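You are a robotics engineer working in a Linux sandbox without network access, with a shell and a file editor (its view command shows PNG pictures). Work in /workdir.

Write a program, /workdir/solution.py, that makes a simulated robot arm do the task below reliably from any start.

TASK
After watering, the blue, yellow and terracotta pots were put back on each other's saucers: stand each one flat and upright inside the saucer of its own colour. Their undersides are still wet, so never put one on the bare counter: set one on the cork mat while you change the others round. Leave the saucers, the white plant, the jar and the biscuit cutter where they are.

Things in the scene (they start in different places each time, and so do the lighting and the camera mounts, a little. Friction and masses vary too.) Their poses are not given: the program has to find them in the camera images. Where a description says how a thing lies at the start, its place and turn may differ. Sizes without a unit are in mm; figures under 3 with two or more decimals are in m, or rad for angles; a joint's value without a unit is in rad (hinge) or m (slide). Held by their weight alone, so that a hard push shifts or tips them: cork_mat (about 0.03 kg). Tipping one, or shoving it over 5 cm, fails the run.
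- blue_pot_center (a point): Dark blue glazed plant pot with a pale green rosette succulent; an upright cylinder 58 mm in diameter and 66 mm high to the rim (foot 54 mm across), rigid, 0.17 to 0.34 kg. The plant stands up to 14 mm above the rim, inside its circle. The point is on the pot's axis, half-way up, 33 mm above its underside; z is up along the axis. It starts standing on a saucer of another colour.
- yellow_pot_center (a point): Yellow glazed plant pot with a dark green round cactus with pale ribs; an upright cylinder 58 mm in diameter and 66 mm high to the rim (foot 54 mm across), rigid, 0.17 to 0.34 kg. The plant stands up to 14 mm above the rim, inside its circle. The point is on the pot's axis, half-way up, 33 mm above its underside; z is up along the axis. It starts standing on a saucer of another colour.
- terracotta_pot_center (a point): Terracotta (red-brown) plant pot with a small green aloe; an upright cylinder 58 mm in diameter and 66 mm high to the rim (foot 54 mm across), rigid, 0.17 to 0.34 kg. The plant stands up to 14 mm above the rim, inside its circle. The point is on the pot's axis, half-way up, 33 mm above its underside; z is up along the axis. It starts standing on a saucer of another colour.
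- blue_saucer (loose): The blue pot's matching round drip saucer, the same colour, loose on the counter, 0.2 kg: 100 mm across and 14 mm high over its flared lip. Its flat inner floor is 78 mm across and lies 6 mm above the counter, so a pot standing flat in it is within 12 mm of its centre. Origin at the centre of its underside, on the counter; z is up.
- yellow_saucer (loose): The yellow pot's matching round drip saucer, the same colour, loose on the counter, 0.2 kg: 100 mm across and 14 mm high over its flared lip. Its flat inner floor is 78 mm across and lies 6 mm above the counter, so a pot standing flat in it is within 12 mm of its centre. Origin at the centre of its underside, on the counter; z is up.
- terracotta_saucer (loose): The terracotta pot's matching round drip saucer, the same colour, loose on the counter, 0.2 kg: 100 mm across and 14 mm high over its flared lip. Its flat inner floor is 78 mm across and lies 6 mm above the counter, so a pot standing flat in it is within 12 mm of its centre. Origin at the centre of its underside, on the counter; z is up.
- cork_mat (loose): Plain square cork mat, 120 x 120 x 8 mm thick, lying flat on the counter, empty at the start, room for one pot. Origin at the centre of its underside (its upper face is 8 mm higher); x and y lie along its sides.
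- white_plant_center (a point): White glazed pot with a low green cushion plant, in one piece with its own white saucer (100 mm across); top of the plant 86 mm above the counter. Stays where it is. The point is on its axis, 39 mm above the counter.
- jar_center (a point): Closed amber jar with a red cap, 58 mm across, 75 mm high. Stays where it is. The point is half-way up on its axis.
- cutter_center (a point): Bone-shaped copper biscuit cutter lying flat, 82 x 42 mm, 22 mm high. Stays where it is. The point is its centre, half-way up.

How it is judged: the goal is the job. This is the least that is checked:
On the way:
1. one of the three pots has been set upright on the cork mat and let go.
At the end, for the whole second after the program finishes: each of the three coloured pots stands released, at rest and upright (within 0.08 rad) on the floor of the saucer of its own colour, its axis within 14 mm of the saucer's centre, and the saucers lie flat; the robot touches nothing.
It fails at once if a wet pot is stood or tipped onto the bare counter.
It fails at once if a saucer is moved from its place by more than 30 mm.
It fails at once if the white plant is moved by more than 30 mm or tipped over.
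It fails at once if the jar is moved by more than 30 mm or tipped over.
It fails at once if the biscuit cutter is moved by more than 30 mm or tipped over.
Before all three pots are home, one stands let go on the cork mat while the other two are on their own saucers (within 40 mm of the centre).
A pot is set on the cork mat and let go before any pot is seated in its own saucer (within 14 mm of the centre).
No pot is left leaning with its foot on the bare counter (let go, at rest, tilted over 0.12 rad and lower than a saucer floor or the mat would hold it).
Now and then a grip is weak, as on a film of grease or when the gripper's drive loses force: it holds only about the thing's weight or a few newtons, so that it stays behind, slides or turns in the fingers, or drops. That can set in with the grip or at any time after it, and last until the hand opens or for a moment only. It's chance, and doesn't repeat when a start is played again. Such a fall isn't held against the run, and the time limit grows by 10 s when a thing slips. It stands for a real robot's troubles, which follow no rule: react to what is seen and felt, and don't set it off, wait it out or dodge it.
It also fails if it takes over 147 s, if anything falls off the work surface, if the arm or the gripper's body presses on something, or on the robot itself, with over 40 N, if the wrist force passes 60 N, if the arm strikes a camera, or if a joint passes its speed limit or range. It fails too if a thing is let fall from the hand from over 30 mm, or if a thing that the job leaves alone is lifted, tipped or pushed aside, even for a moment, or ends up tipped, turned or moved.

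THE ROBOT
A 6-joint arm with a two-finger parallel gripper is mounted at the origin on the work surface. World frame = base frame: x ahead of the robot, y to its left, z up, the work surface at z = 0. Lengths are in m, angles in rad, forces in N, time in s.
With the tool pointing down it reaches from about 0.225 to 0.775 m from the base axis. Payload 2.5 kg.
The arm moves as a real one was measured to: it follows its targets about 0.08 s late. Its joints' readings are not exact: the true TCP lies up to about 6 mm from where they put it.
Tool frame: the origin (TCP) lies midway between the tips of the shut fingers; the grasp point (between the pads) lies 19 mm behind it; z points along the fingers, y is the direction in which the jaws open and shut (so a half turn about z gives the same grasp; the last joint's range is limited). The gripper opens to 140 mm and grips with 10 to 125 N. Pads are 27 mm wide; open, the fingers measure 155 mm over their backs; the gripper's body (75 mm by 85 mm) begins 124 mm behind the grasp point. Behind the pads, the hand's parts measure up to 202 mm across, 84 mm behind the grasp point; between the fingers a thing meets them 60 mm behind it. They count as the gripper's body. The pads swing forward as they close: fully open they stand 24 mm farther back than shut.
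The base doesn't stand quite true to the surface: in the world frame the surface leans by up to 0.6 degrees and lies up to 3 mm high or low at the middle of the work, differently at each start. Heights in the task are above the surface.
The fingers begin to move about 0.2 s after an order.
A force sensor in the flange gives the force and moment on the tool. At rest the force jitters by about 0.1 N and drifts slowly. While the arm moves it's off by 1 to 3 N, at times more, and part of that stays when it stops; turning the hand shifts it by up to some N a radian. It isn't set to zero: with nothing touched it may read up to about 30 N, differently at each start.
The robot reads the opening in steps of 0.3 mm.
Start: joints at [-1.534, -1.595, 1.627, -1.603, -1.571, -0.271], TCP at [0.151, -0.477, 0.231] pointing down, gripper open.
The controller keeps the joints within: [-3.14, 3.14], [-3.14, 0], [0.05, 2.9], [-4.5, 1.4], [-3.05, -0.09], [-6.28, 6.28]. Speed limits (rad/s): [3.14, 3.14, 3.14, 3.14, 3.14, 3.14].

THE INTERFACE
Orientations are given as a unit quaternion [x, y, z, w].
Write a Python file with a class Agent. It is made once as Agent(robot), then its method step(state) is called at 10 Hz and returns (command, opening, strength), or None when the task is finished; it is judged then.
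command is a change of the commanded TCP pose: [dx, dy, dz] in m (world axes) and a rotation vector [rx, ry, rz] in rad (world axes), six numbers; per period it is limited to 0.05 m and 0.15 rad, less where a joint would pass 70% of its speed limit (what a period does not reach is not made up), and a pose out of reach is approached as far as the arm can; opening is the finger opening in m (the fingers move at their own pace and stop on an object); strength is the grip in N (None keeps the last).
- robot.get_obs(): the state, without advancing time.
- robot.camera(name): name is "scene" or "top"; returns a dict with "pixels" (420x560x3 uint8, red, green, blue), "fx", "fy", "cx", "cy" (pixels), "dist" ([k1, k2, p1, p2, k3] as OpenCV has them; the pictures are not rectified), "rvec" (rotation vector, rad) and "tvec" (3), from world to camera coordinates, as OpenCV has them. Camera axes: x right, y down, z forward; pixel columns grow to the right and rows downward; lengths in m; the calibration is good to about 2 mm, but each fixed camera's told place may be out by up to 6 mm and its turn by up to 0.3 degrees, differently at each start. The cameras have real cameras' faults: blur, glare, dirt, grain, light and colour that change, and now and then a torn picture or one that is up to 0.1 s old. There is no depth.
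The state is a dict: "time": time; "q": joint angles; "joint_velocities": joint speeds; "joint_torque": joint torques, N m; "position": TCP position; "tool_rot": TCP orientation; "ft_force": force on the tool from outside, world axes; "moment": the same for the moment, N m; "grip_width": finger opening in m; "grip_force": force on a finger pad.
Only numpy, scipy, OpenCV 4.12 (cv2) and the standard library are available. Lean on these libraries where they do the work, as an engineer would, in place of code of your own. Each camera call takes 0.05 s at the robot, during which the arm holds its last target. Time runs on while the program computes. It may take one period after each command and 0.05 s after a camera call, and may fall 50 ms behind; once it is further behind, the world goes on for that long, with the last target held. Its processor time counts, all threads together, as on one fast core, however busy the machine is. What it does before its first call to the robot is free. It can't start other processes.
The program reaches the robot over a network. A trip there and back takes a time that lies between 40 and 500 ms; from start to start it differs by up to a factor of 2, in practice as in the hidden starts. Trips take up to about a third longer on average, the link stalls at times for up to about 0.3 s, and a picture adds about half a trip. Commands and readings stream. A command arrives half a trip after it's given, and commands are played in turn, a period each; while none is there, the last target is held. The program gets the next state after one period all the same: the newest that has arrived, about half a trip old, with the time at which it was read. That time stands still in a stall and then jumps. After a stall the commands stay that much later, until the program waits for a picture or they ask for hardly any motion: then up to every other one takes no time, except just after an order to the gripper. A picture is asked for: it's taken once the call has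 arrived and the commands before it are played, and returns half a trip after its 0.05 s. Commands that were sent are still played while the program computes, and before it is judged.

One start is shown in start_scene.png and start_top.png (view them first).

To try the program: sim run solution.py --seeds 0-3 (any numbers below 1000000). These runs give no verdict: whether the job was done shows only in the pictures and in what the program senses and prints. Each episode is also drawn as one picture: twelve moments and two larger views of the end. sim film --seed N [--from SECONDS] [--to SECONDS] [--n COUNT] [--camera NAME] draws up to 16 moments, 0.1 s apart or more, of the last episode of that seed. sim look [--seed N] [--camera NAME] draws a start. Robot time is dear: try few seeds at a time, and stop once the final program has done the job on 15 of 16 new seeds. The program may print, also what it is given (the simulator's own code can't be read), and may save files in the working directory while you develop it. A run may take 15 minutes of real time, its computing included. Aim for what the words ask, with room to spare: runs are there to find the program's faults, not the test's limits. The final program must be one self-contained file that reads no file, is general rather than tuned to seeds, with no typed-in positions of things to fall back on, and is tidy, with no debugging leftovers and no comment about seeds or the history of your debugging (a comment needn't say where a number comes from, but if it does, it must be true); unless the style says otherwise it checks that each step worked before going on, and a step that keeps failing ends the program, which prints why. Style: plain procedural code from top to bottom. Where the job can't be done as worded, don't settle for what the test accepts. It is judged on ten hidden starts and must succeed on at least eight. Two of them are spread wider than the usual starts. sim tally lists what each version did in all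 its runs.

View /workdir/start_scene.png

View /workdir/start_top.png

```bash
cd /workdir; ls -la; sim --help; sim run --help; sim look --help; sim film --help; nproc; python3 -V
```

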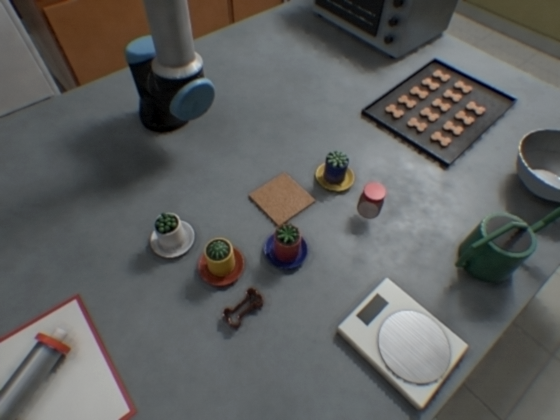

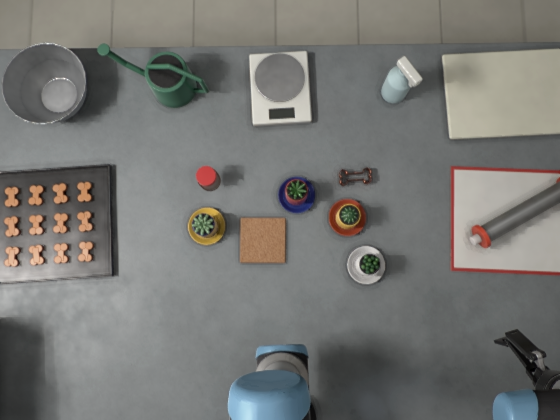

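```text
total 516
drwxr-xr-x  3 agent agent   4096 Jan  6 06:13 .
drwxr-xr-x 23 root  root    4096 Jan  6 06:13 ..
drwxr-xr-x  2 agent agent   4096 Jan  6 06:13 pics
-rw-r--r--  1 agent agent 275469 Jan  1  1970 start_scene.png
-rw-r--r--  1 agent agent 233684 Jan  1  1970 start_top.png
usage: sim [-h] {run,look,film,tally} ...

positional arguments:
  {run,look,film,tally}

options:
  -h, --help            show this help message and exit
usage: sim run [-h] [--seeds SEEDS] [--film] program

positional arguments:
  program

options:
  -h, --help     show this help message and exit
  --seeds SEEDS
  --film
usage: sim look [-h] [--seed SEED] [--camera CAMERA]

options:
  -h, --help       show this help message and exit
  --seed SEED
  --camera CAMERA
usage: sim film [-h] [--seed SEED] [--from START] [--to STOP] [--n N]
                [--camera CAMERA]

options:
  -h, --help       show this help message and exit
  --seed SEED
  --from START
  --to STOP
  --n N
  --camera CAMERA
4
Python 3.13.15
```

```bash
cd /workdir; for s in 0 1; do sim look --seed $s; sim look --seed $s --camera top;  done; ls pics; sim tally; python3 -c "import matplotlib; print(matplotlib.__version__)"; python3 -c "import scipy, cv2; print(scipy.__version__, cv2.__version__)"
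```

```text
picture: /workdir/pics/look_1.png
picture: /workdir/pics/look_2.png
picture: /workdir/pics/look_3.png
picture: /workdir/pics/look_4.png
look_1.png
look_2.png
look_3.png
look_4.png
no runs yet
1.16.1 4.12.0
Traceback (most recent call last):
  File "<string>", line 1, in <module>
    import matplotlib; print(matplotlib.__version__)
    ^^^^^^^^^^^^^^^^^
ModuleNotFoundError: No module named 'matplotlib'
```

```bash
cd /workdir; mkdir -p data; cat > grab.py <<'E'
import numpy as np, pickle, glob
class Agent:
    def __init__(s, robot): s.r=robot
    def step(s, st):
        d={'state':st}
        for n in ('top','scene'):
            d[n]=[s.r.camera(n) for _ in range(3)]
        k=len(glob.glob('/workdir/data/g*.pkl'))
        pickle.dump(d,open('/workdir/data/g%02d.pkl'%k,'wb'))
        print(k, st['time'], s.r.get_obs()['time'])
        if k==0:
            print(st)
            for n in ('top','scene'): print({a:b for a,b in d[n][0].items() if a!='pixels'})
        return None
E
sim run grab.py --seeds 0-0; ls data pics
```

```text
seed 0: ran (2.06 s)
  peaks (forces smoothed over 0.04 s; joint_speed as a share of its limit): {'wrist_N': 0.04, 'joint_speed': 0.0}
  printed:
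    0 0.0 0.7167
    {'time': 0.0, 'q': array([-1.53432 , -1.594512,  1.627236, -1.603488, -1.5708  , -0.271344]), 'joint_velocities': array([ 7.90553443e-04, -3.40514281e-04, -3.62727001e-04, -7.20586567e-04,
           -1.21208181e-04, -7.07993958e-05]), 'joint_torque': array([-4.98238970e-02, -2.22332066e+01, -2.36902794e+01, -2.67664871e+00,
           -1.45910682e-02,  1.84959654e-02]), 'position': array([ 0.15147638, -0.47649368,  0.23118574]), 'tool_rot': array([ 8.07149967e-01, -5.90346450e-01, -1.14533197e-05, -1.15520558e-05]), 'ft_force': array([  8.97040722,  16.8856811 , -28.26084102]), 'moment': array([ 0.56285446, -0.03733151,  0.15686981]), 'grip_force': 0.0, 'grip_width': 0.140112}
    {'fx': 516.25, 'fy': 516.25, 'cx': 283.78749999999997, 'cy': 215.88750000000002, 'dist': array([0., 0., 0., 0., 0.]), 'rvec': array([ 2.14025101, -2.15660943,  0.1440517 ]), 'tvec': array([-0.01201296,  0.52379182,  1.30649602])}
    {'fx': 381.5233333333333, 'fy': 381.5233333333333, 'cx': 279.5, 'cy': 209.5, 'dist': array([-0.05,  0.06,  0.  ,  0.  ,  0.  ]), 'rvec': array([ 2.36837258,  1.02572908, -0.30482966]), 'tvec': array([-0.34675592, -0.28071981,  1.11920963])}
1 run
data:
g00.pkl

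pics:
look_1.png
look_2.png
look_3.png
look_4.png
```

```bash
cd /workdir; sim run grab.py --seeds 1-19 | grep -v -e peaks -e printed; ls data pics
cat > mont.py <<'E'
import pickle,glob,cv2,numpy as np
fs=sorted(glob.glob('data/g*.pkl'))
for n in ('top','scene'):
  for b in range(0,len(fs),12):
    ims=[pickle.load(open(f,'rb'))[n][0]['pixels'][:,:,::-1] for f in fs[b:b+12]]
    while len(ims)%3: ims.append(ims[0]*0)
    cv2.imwrite('pics/m_%s_%d.png'%(n,b),np.vstack([np.hstack(ims[i:i+3]) for i in range(0,len(ims),3)]))
for f in fs:
    d=pickle.load(open(f,'rb'))
    o=[]
    for n in ('top','scene'):
        c=d[n][0]; R=cv2.Rodrigues(c['rvec'])[0]; o.append((-R.T@c['tvec']).round(3)); o.append((round(c['fx'],1),round(c['cx'],1),c['dist'][:2]))
    print(f,*o)
E
python3 mont.py
```

```text
seed 1: ran (2.02 s)
    1 0.0 0.7
seed 2: ran (2.15 s)
    3 0.0 0.825
seed 3: ran (2.11 s)
    2 0.0 0.7833
seed 4: ran (2.23 s)
    4 0.0 0.8917
seed 5: ran (2.49 s, 0.08 s of it while the program computed)
    5 0.0 1.1583
seed 6: ran (2.05 s)
    6 0.0 0.725
seed 7: ran (2.12 s, 0.09 s of it while the program computed)
    7 0.0 0.7917
seed 8: ran (2.01 s)
    8 0.0 0.6917
seed 9: ran (2.01 s)
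    9 0.0 0.6833
seed 10: ran (2.15 s)
    10 0.0 0.825
seed 11: ran (2.2 s)
    11 0.0 0.8667
seed 12: ran (2.0 s)
    12 0.0 0.6833
seed 13: ran (2.01 s)
    13 0.0 0.6833
seed 14: ran (2.02 s)
    14 0.0 0.7
seed 15: ran (2.18 s)
    15 0.0 0.85
seed 16: ran (2.0 s)
    16 0.0 0.6833
seed 17: ran (2.01 s)
    17 0.0 0.6833
seed 18: ran (2.01 s)
    18 0.0 0.6833
seed 19: ran (2.15 s)
    19 0.0 0.825
19 run
data:
g00.pkl
g01.pkl
g02.pkl
g03.pkl
g04.pkl
g05.pkl
g06.pkl
g07.pkl
g08.pkl
g09.pkl
g10.pkl
g11.pkl
g12.pkl
g13.pkl
g14.pkl
g15.pkl
g16.pkl
g17.pkl
g18.pkl
g19.pkl

pics:
look_1.png
look_2.png
look_3.png
look_4.png
data/g00.pkl [ 0.34  -0.02   1.366] (516.2, 283.8, array([0., 0.])) [ 0.858 -0.337  0.775] (381.5, 279.5, array([-0.05,  0.06]))
data/g01.pkl [ 3.330e-01 -1.000e-03  1.386e+00] (516.2, 283.8, array([0., 0.])) [ 0.867 -0.354  0.733] (381.5, 279.5, array([-0.05,  0.06]))
data/g02.pkl [ 0.333 -0.006  1.386] (516.2, 283.8, array([0., 0.])) [ 0.869 -0.344  0.762] (381.5, 279.5, array([-0.05,  0.06]))
data/g03.pkl [0.331 0.005 1.389] (516.2, 283.8, array([0., 0.])) [ 0.876 -0.332  0.758] (381.5, 279.5, array([-0.05,  0.06]))
data/g04.pkl [ 0.331 -0.013  1.392] (516.2, 283.8, array([0., 0.])) [ 0.879 -0.316  0.763] (381.5, 279.5, array([-0.05,  0.06]))
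data/g05.pkl [ 0.332 -0.002  1.375] (516.2, 283.8, array([0., 0.])) [ 0.865 -0.352  0.757] (381.5, 279.5, array([-0.05,  0.06]))
data/g06.pkl [ 0.369 -0.019  1.381] (516.2, 283.8, array([0., 0.])) [ 0.865 -0.34   0.767] (381.5, 279.5, array([-0.05,  0.06]))
data/g07.pkl [ 0.312 -0.023  1.369] (516.2, 283.8, array([0., 0.])) [ 0.849 -0.356  0.736] (381.5, 279.5, array([-0.05,  0.06]))
data/g08.pkl [0.359 0.008 1.38 ] (516.2, 283.8, array([0., 0.])) [ 0.894 -0.333  0.734] (381.5, 279.5, array([-0.05,  0.06]))
data/g09.pkl [0.342 0.002 1.389] (516.2, 283.8, array([0., 0.])) [ 0.871 -0.323  0.745] (381.5, 279.5, array([-0.05,  0.06]))
data/g10.pkl [ 0.368 -0.017  1.397] (516.2, 283.8, array([0., 0.])) [ 0.866 -0.331  0.757] (381.5, 279.5, array([-0.05,  0.06]))
data/g11.pkl [ 0.323 -0.006  1.391] (516.2, 283.8, array([0., 0.])) [ 0.85  -0.314  0.759] (381.5, 279.5, array([-0.05,  0.06]))
data/g12.pkl [0.332 0.011 1.378] (516.2, 283.8, array([0., 0.])) [ 0.86  -0.323  0.775] (381.5, 279.5, array([-0.05,  0.06]))
data/g13.pkl [ 0.364 -0.009  1.392] (516.2, 283.8, array([0., 0.])) [ 0.887 -0.334  0.761] (381.5, 279.5, array([-0.05,  0.06]))
data/g14.pkl [0.347 0.003 1.381] (516.2, 283.8, array([0., 0.])) [ 0.873 -0.34   0.757] (381.5, 279.5, array([-0.05,  0.06]))
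data/g15.pkl [ 0.327 -0.009  1.387] (516.2, 283.8, array([0., 0.])) [ 0.859 -0.363  0.742] (381.5, 279.5, array([-0.05,  0.06]))
data/g16.pkl [ 0.335 -0.019  1.39 ] (516.2, 283.8, array([0., 0.])) [ 0.884 -0.333  0.751] (381.5, 279.5, array([-0.05,  0.06]))
data/g17.pkl [ 3.570e-01 -1.000e-03  1.375e+00] (516.2, 283.8, array([0., 0.])) [ 0.869 -0.354  0.759] (381.5, 279.5, array([-0.05,  0.06]))
data/g18.pkl [ 0.331 -0.022  1.388] (516.2, 283.8, array([0., 0.])) [ 0.864 -0.331  0.745] (381.5, 279.5, array([-0.05,  0.06]))
data/g19.pkl [ 0.348 -0.017  1.382] (516.2, 283.8, array([0., 0.])) [ 0.883 -0.343  0.751] (381.5, 279.5, array([-0.05,  0.06]))
```

View /workdir/pics/m_top_0.png

View /workdir/pics/m_scene_0.png

View /workdir/pics/m_top_12.png

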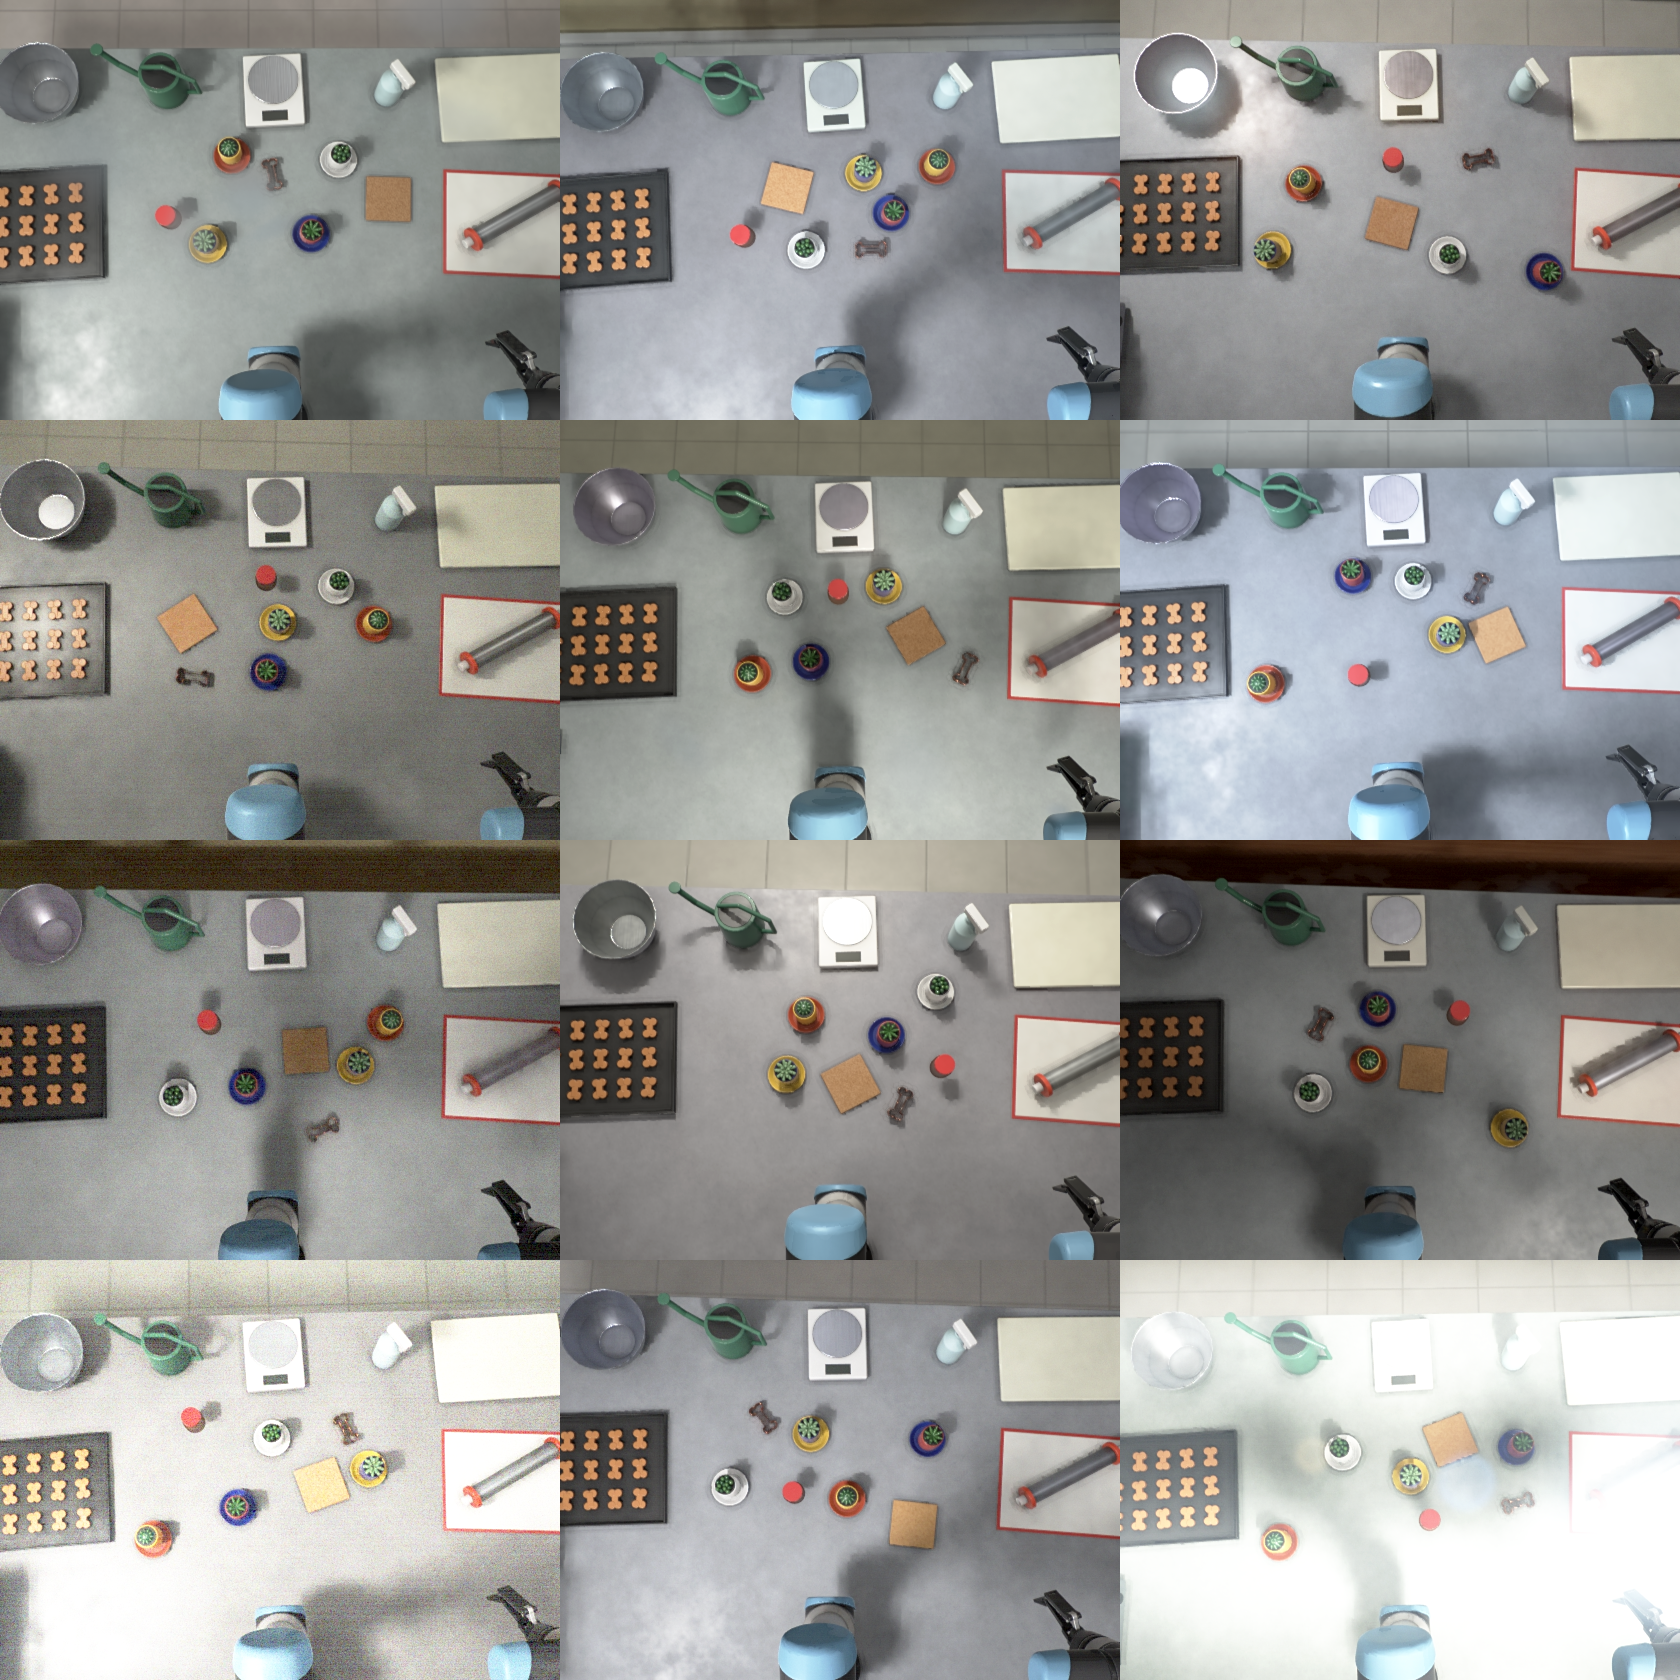

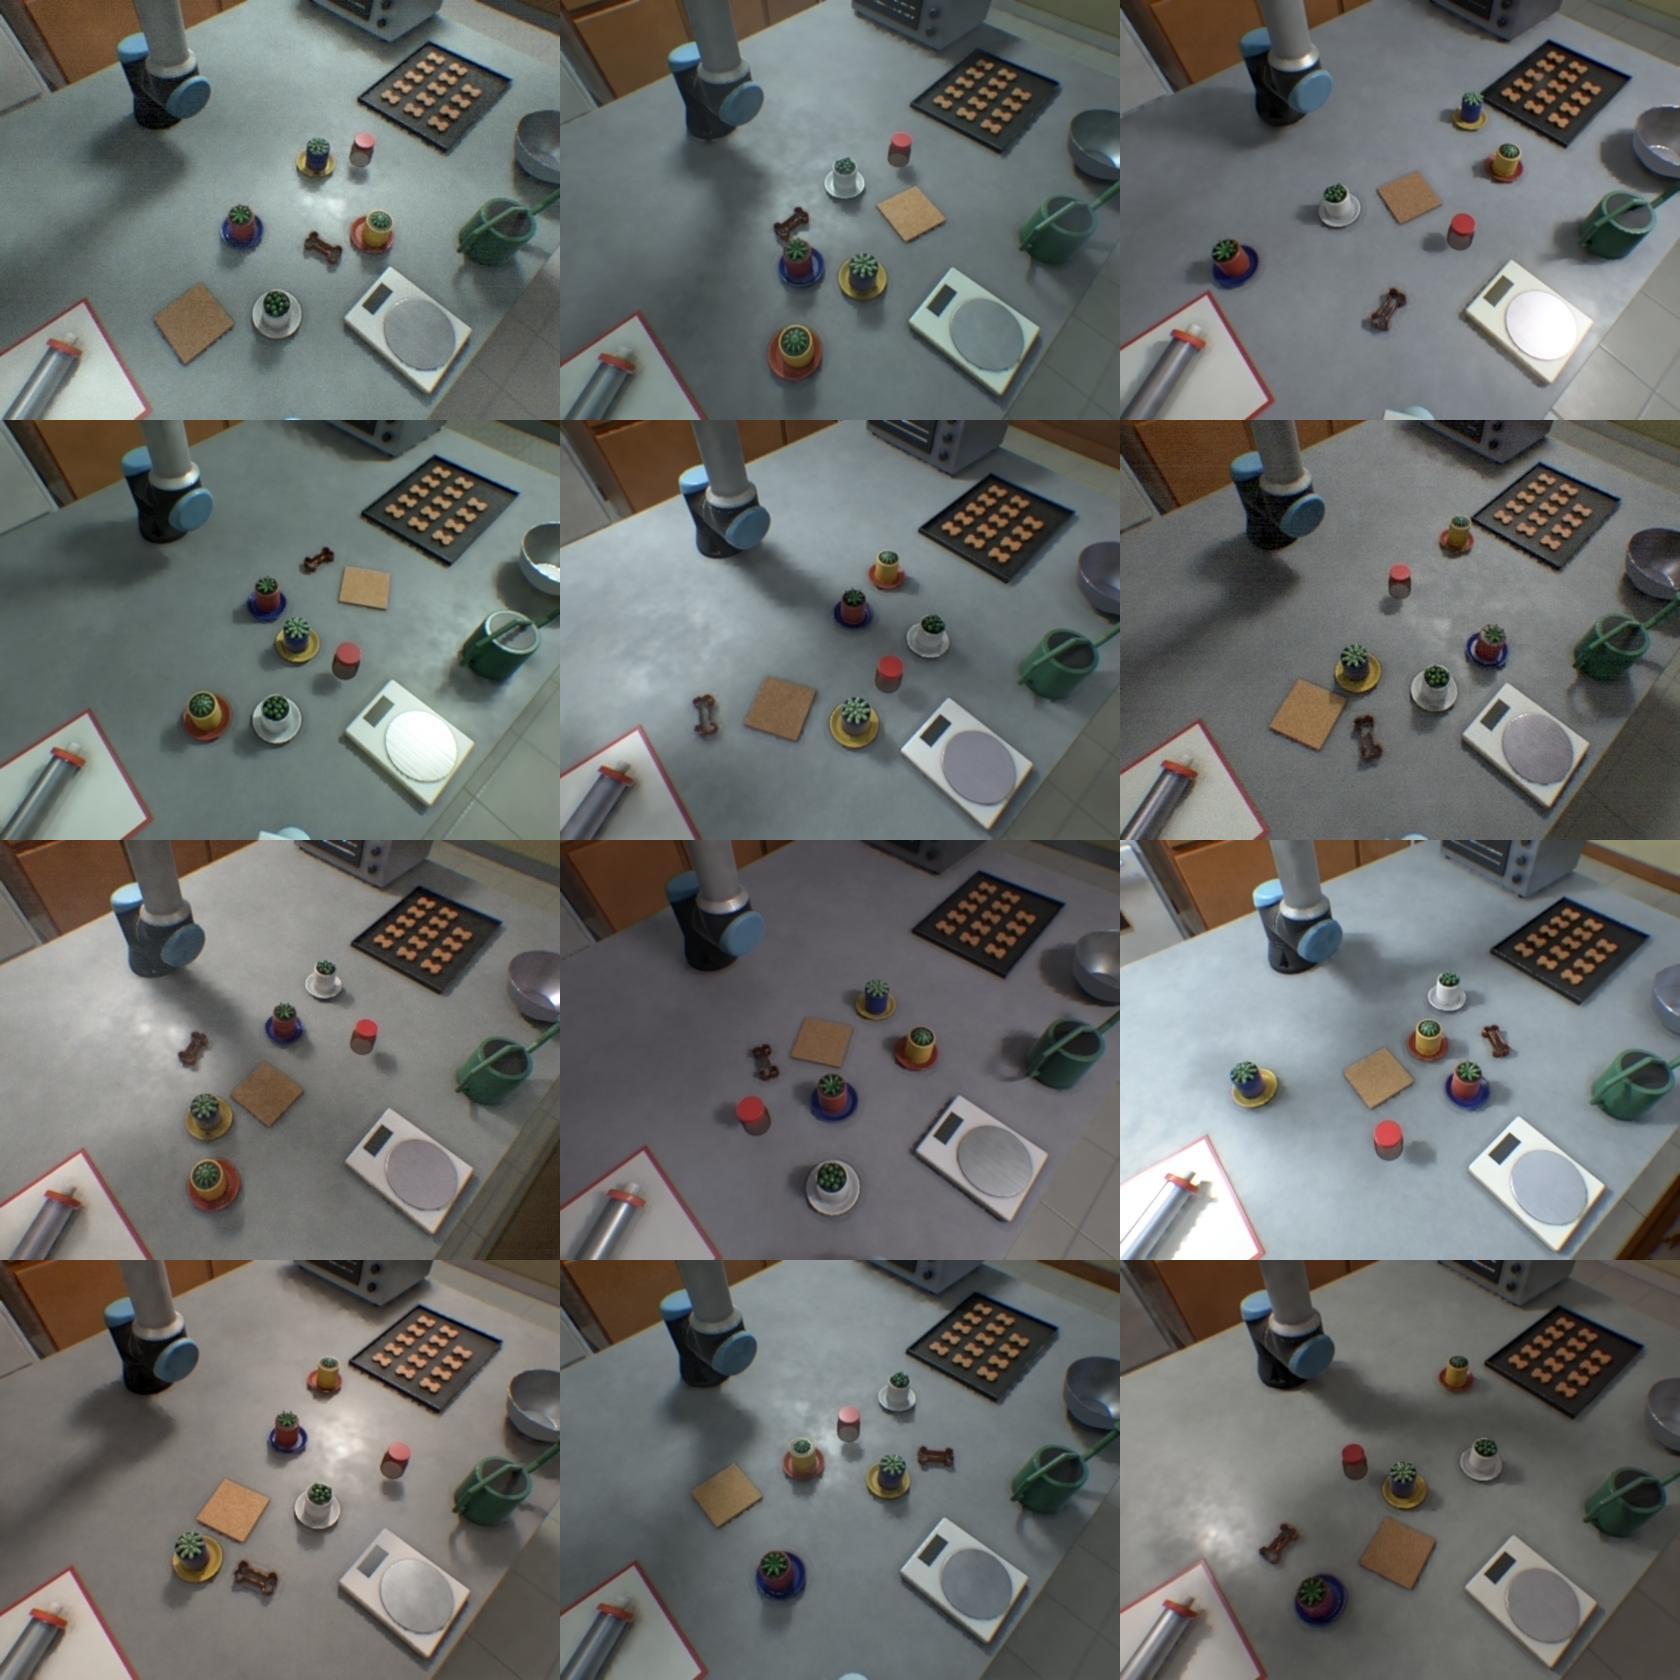

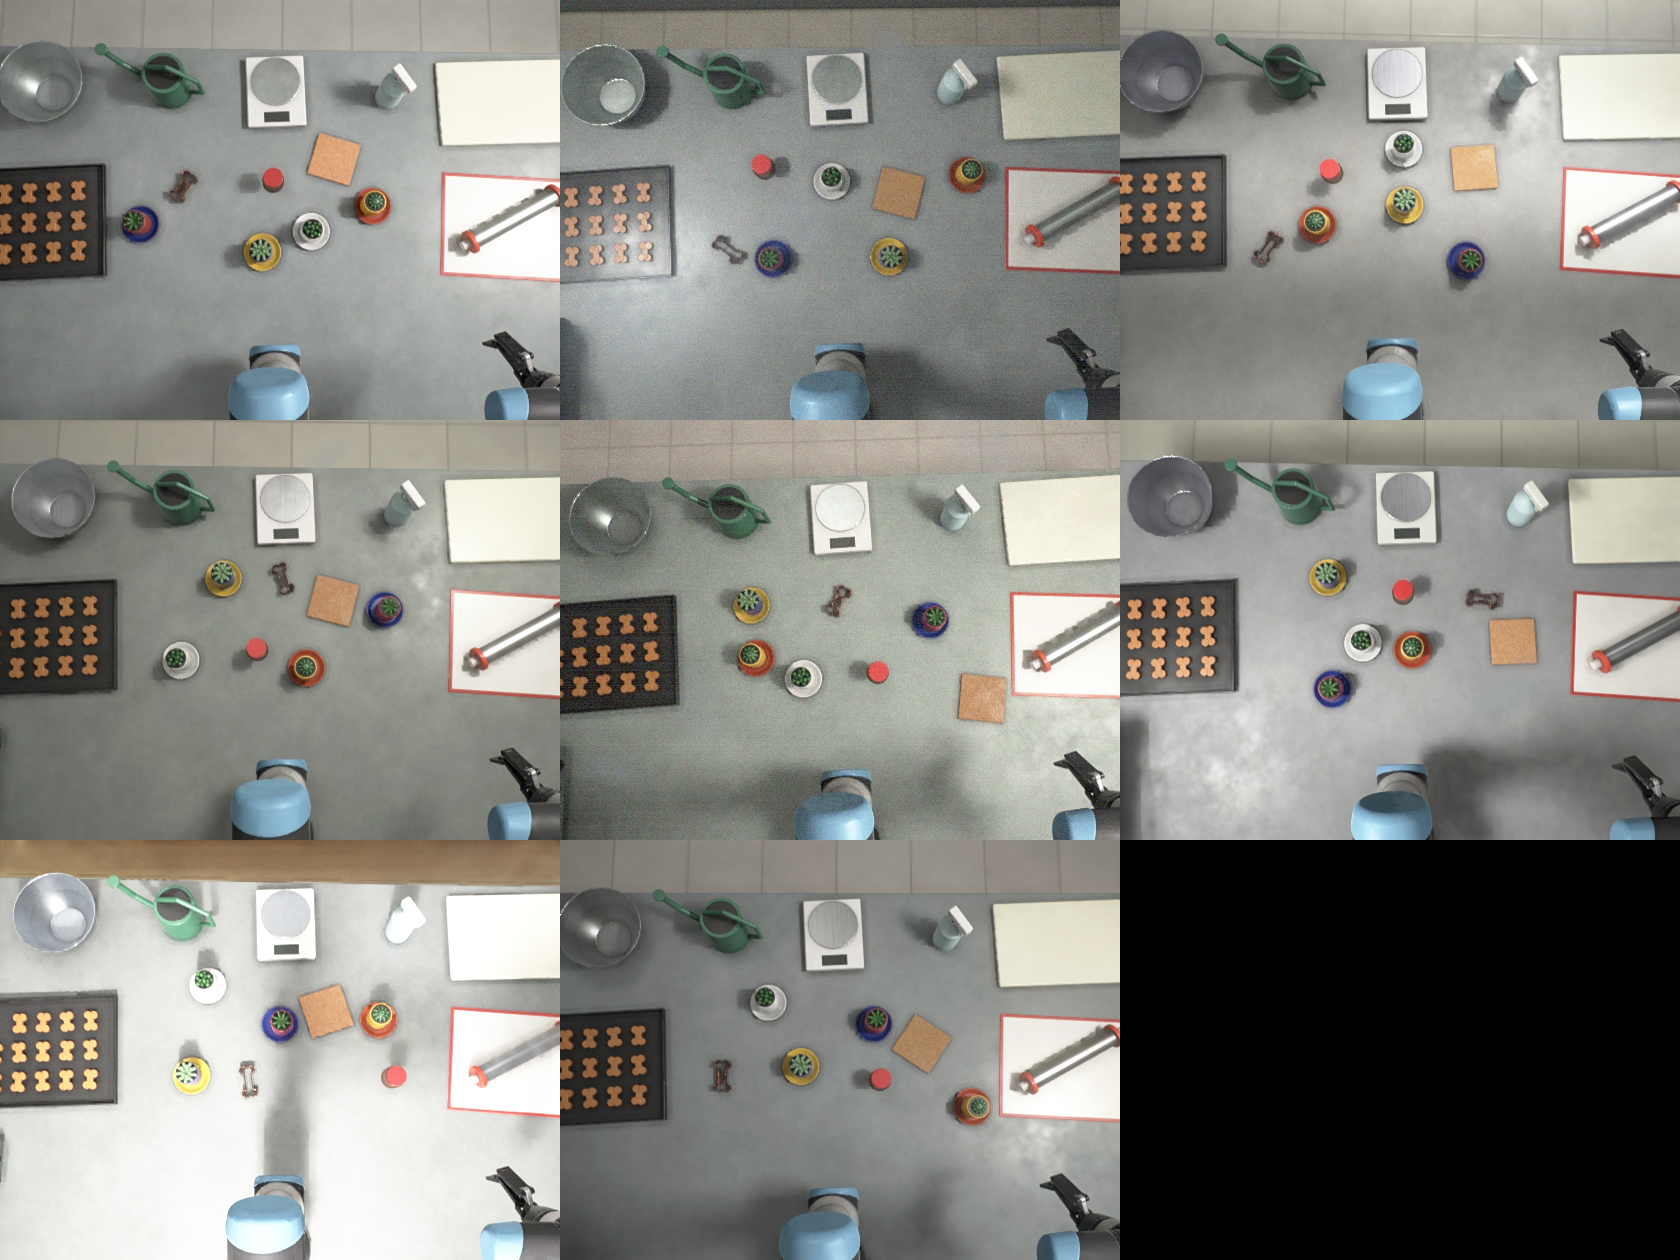

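```bash
cd /workdir; cat > zoom.py <<'E'
import pickle,cv2,numpy as np,sys
rows=[]
for k in sys.argv[1:]:
    d=pickle.load(open('data/g%02d.pkl'%int(k),'rb'))
    a=np.mean([c['pixels'] for c in d['top']],0)[120:310,120:450,::-1]
    b=np.mean([c['pixels'] for c in d['scene']],0)[110:380,130:420,::-1]
    rows.append(np.hstack([cv2.resize(a,(1042,600),interpolation=cv2.INTER_CUBIC),cv2.resize(b,(644,600),interpolation=cv2.INTER_CUBIC)]))
cv2.imwrite('pics/z.png',np.vstack(rows).clip(0,255).astype('uint8'))
E
python3 zoom.py 1 11 8
```

View /workdir/pics/z.png

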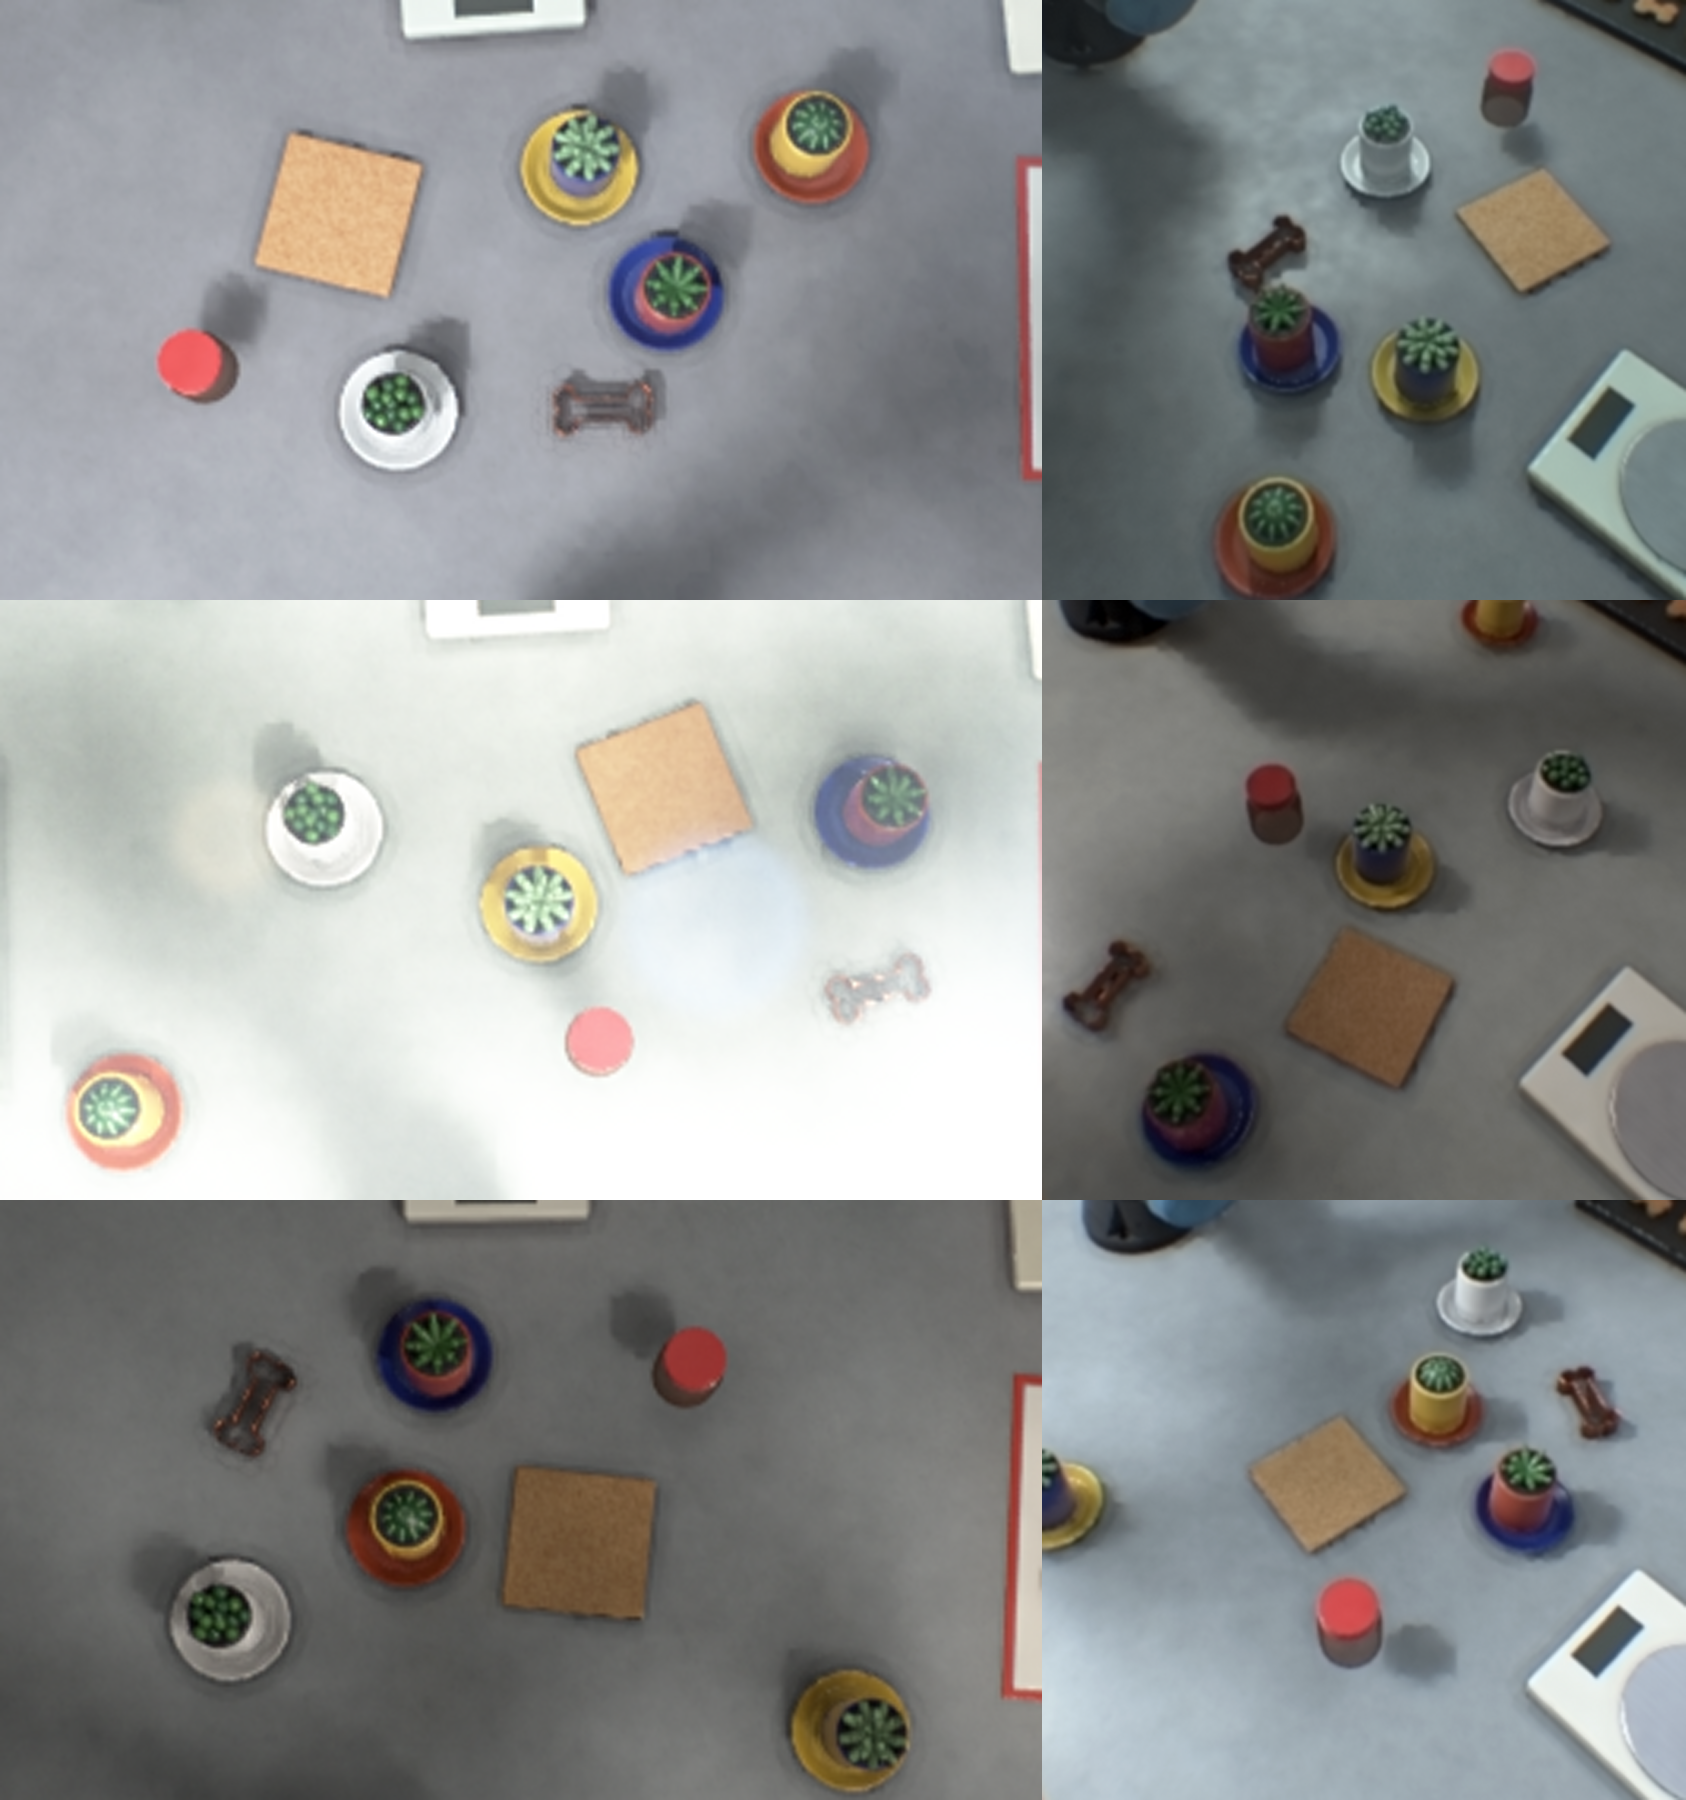

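```bash
cd /workdir; cat > exp1.py <<'E'
import numpy as np, pickle, glob
from scipy.spatial.transform import Rotation as R
def down(yaw,tilt=0): return R.from_euler('y',-tilt)*R.from_euler('z',yaw)*R.from_euler('x',np.pi)
class Agent:
    def __init__(s, robot): s.r=robot; s.g=s.job(); s.st=None; s.log=[]
    def step(s, st):
        s.st=st; s.log.append(st)
        return next(s.g,None)
    def move(s,p,r,o,v=0.35):
        p=np.array(p,float); d=p-s.p; w=(r*s.rot.inv()).as_rotvec()
        n=int(max(np.linalg.norm(d)/v,np.linalg.norm(w)/0.9)*15)+2
        u=np.diff((1-np.cos(np.linspace(0,np.pi,n+1)))/2)
        for k in u: yield np.r_[d*k,w*k],o,20
        s.p=p; s.rot=r
        for _ in range(6): yield np.zeros(6),o,20
        print(round(s.st['time'],2),(s.st['position']-p).round(4),(R.from_quat(s.st['tool_rot'])*r.inv()).as_rotvec().round(4),s.st['q'].round(2),s.st['ft_force'].round(1),s.st['grip_width'])
    def shot(s):
        d={'state':s.st}
        for n in ('top','scene'): d[n]=[s.r.camera(n) for _ in range(3)]
        s.out.append(d)
    def job(s):
        s.out=[]; s.p=s.st['position'].copy(); s.rot=R.from_quat(s.st['tool_rot']); s.shot()
        print(s.rot.as_matrix().round(2))
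        yield from s.move([0.35,-0.25,0.2],down(-np.pi/2,0.4),0.0)
        yield from s.move([0.42,0,0.13],down(-np.pi/2,0.9),0.0); s.shot()
        yield from s.move([0.42,0,0.13],down(-np.pi/2,0.9),0.06); s.shot()
        yield from s.move([0.42,0,0.13],down(0,0.9),0.0); s.shot()
        yield from s.move([0.42,0,0.13],down(0,0.9),0.06); s.shot()
        yield from s.move([0.42,0,0.13],down(0,0),0.085); s.shot()
        yield from s.move([0.2,-0.25,0.2],down(-1,0),0.085); s.shot()
        pickle.dump((s.out,s.log),open('/workdir/data/exp1.pkl','wb'))
E
sim run exp1.py --seeds 1
cat > v1.py <<'E'
import pickle,cv2,numpy as np
out,log=pickle.load(open('data/exp1.pkl','rb'))
rows=[]
for n in ('top','scene'):
  r=[]
  for d in out[1:6]:
    c=d[n][0]; im=np.mean([c['pixels'] for c in d[n]],0)[:,:,::-1].astype('uint8')
    K=np.array([[c['fx'],0,c['cx']],[0,c['fy'],c['cy']],[0,0,1]])
    uv=cv2.projectPoints(d['state']['position'][None],c['rvec'],c['tvec'],K,c['dist'])[0].ravel()
    p=cv2.resize(cv2.getRectSubPix(im,(95,95),tuple(uv)),(380,380),interpolation=cv2.INTER_CUBIC); cv2.circle(p,(190,190),2,(0,0,255),-1)
    r.append(p)
  rows.append(np.hstack(r))
f=np.hstack([out[k][n][0]['pixels'][:,:,::-1] for k,n in ((1,'scene'),(6,'top'),(6,'scene'))])
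rows.append(np.pad(f,((0,0),(0,1900-1680),(0,0))))
cv2.imwrite('pics/z.png',np.vstack(rows))
E
python3 v1.py
```

View /workdir/pics/z.png

```text
seed 1: ran (19.78 s)
  peaks (forces smoothed over 0.04 s; joint_speed as a share of its limit): {'wrist_N': 1.27, 'joint_speed': 0.36}
  printed:
    [[ 0.3  -0.95 -0.  ]
     [-0.95 -0.3  -0.  ]
     [ 0.    0.   -1.  ]]
    2.69 [0. 0. 0.] [-0. -0.  0.] [-1.28 -2.03  2.13 -1.8  -1.19  0.32] [  0.2 -16.1  -7.3] 0.0
    4.6 [ 0.  0. -0.] [ 0. -0.  0.] [-1.1  -2.87  2.83 -2.05 -0.8   0.69] [ -1.3 -16.7  -7.8] 0.0
    6.12 [ 0. -0.  0.] [-0. -0. -0.] [-1.1  -2.87  2.83 -2.05 -0.8   0.69] [ -1.6 -16.7  -7.5] 0.060048
    10.22 [-0.  0. -0.] [-0.  0.  0.] [-1.1  -2.87  2.83 -2.05 -0.8  -0.88] [ -0.1 -11.8  -5.1] 0.0
    11.74 [0. 0. 0.] [-0. -0.  0.] [-1.1  -2.87  2.83 -2.05 -0.8  -0.88] [  0.1 -11.9  -4.9] 0.060048
    14.65 [-0.  0. -0.] [0. 0. 0.] [-0.32 -1.76  2.03 -1.85 -1.57 -0.32] [  3.6 -11.7  -7.3] 0.08506799999999999
    17.74 [-0.  0. -0.] [0.0001 0.     0.    ] [-1.33 -2.06  2.05 -1.55 -1.57 -0.33] [  4.1 -15.   -7.9] 0.08506799999999999
seed 1 drawn, picture: /workdir/pics/film_21_1.png
1 run
```

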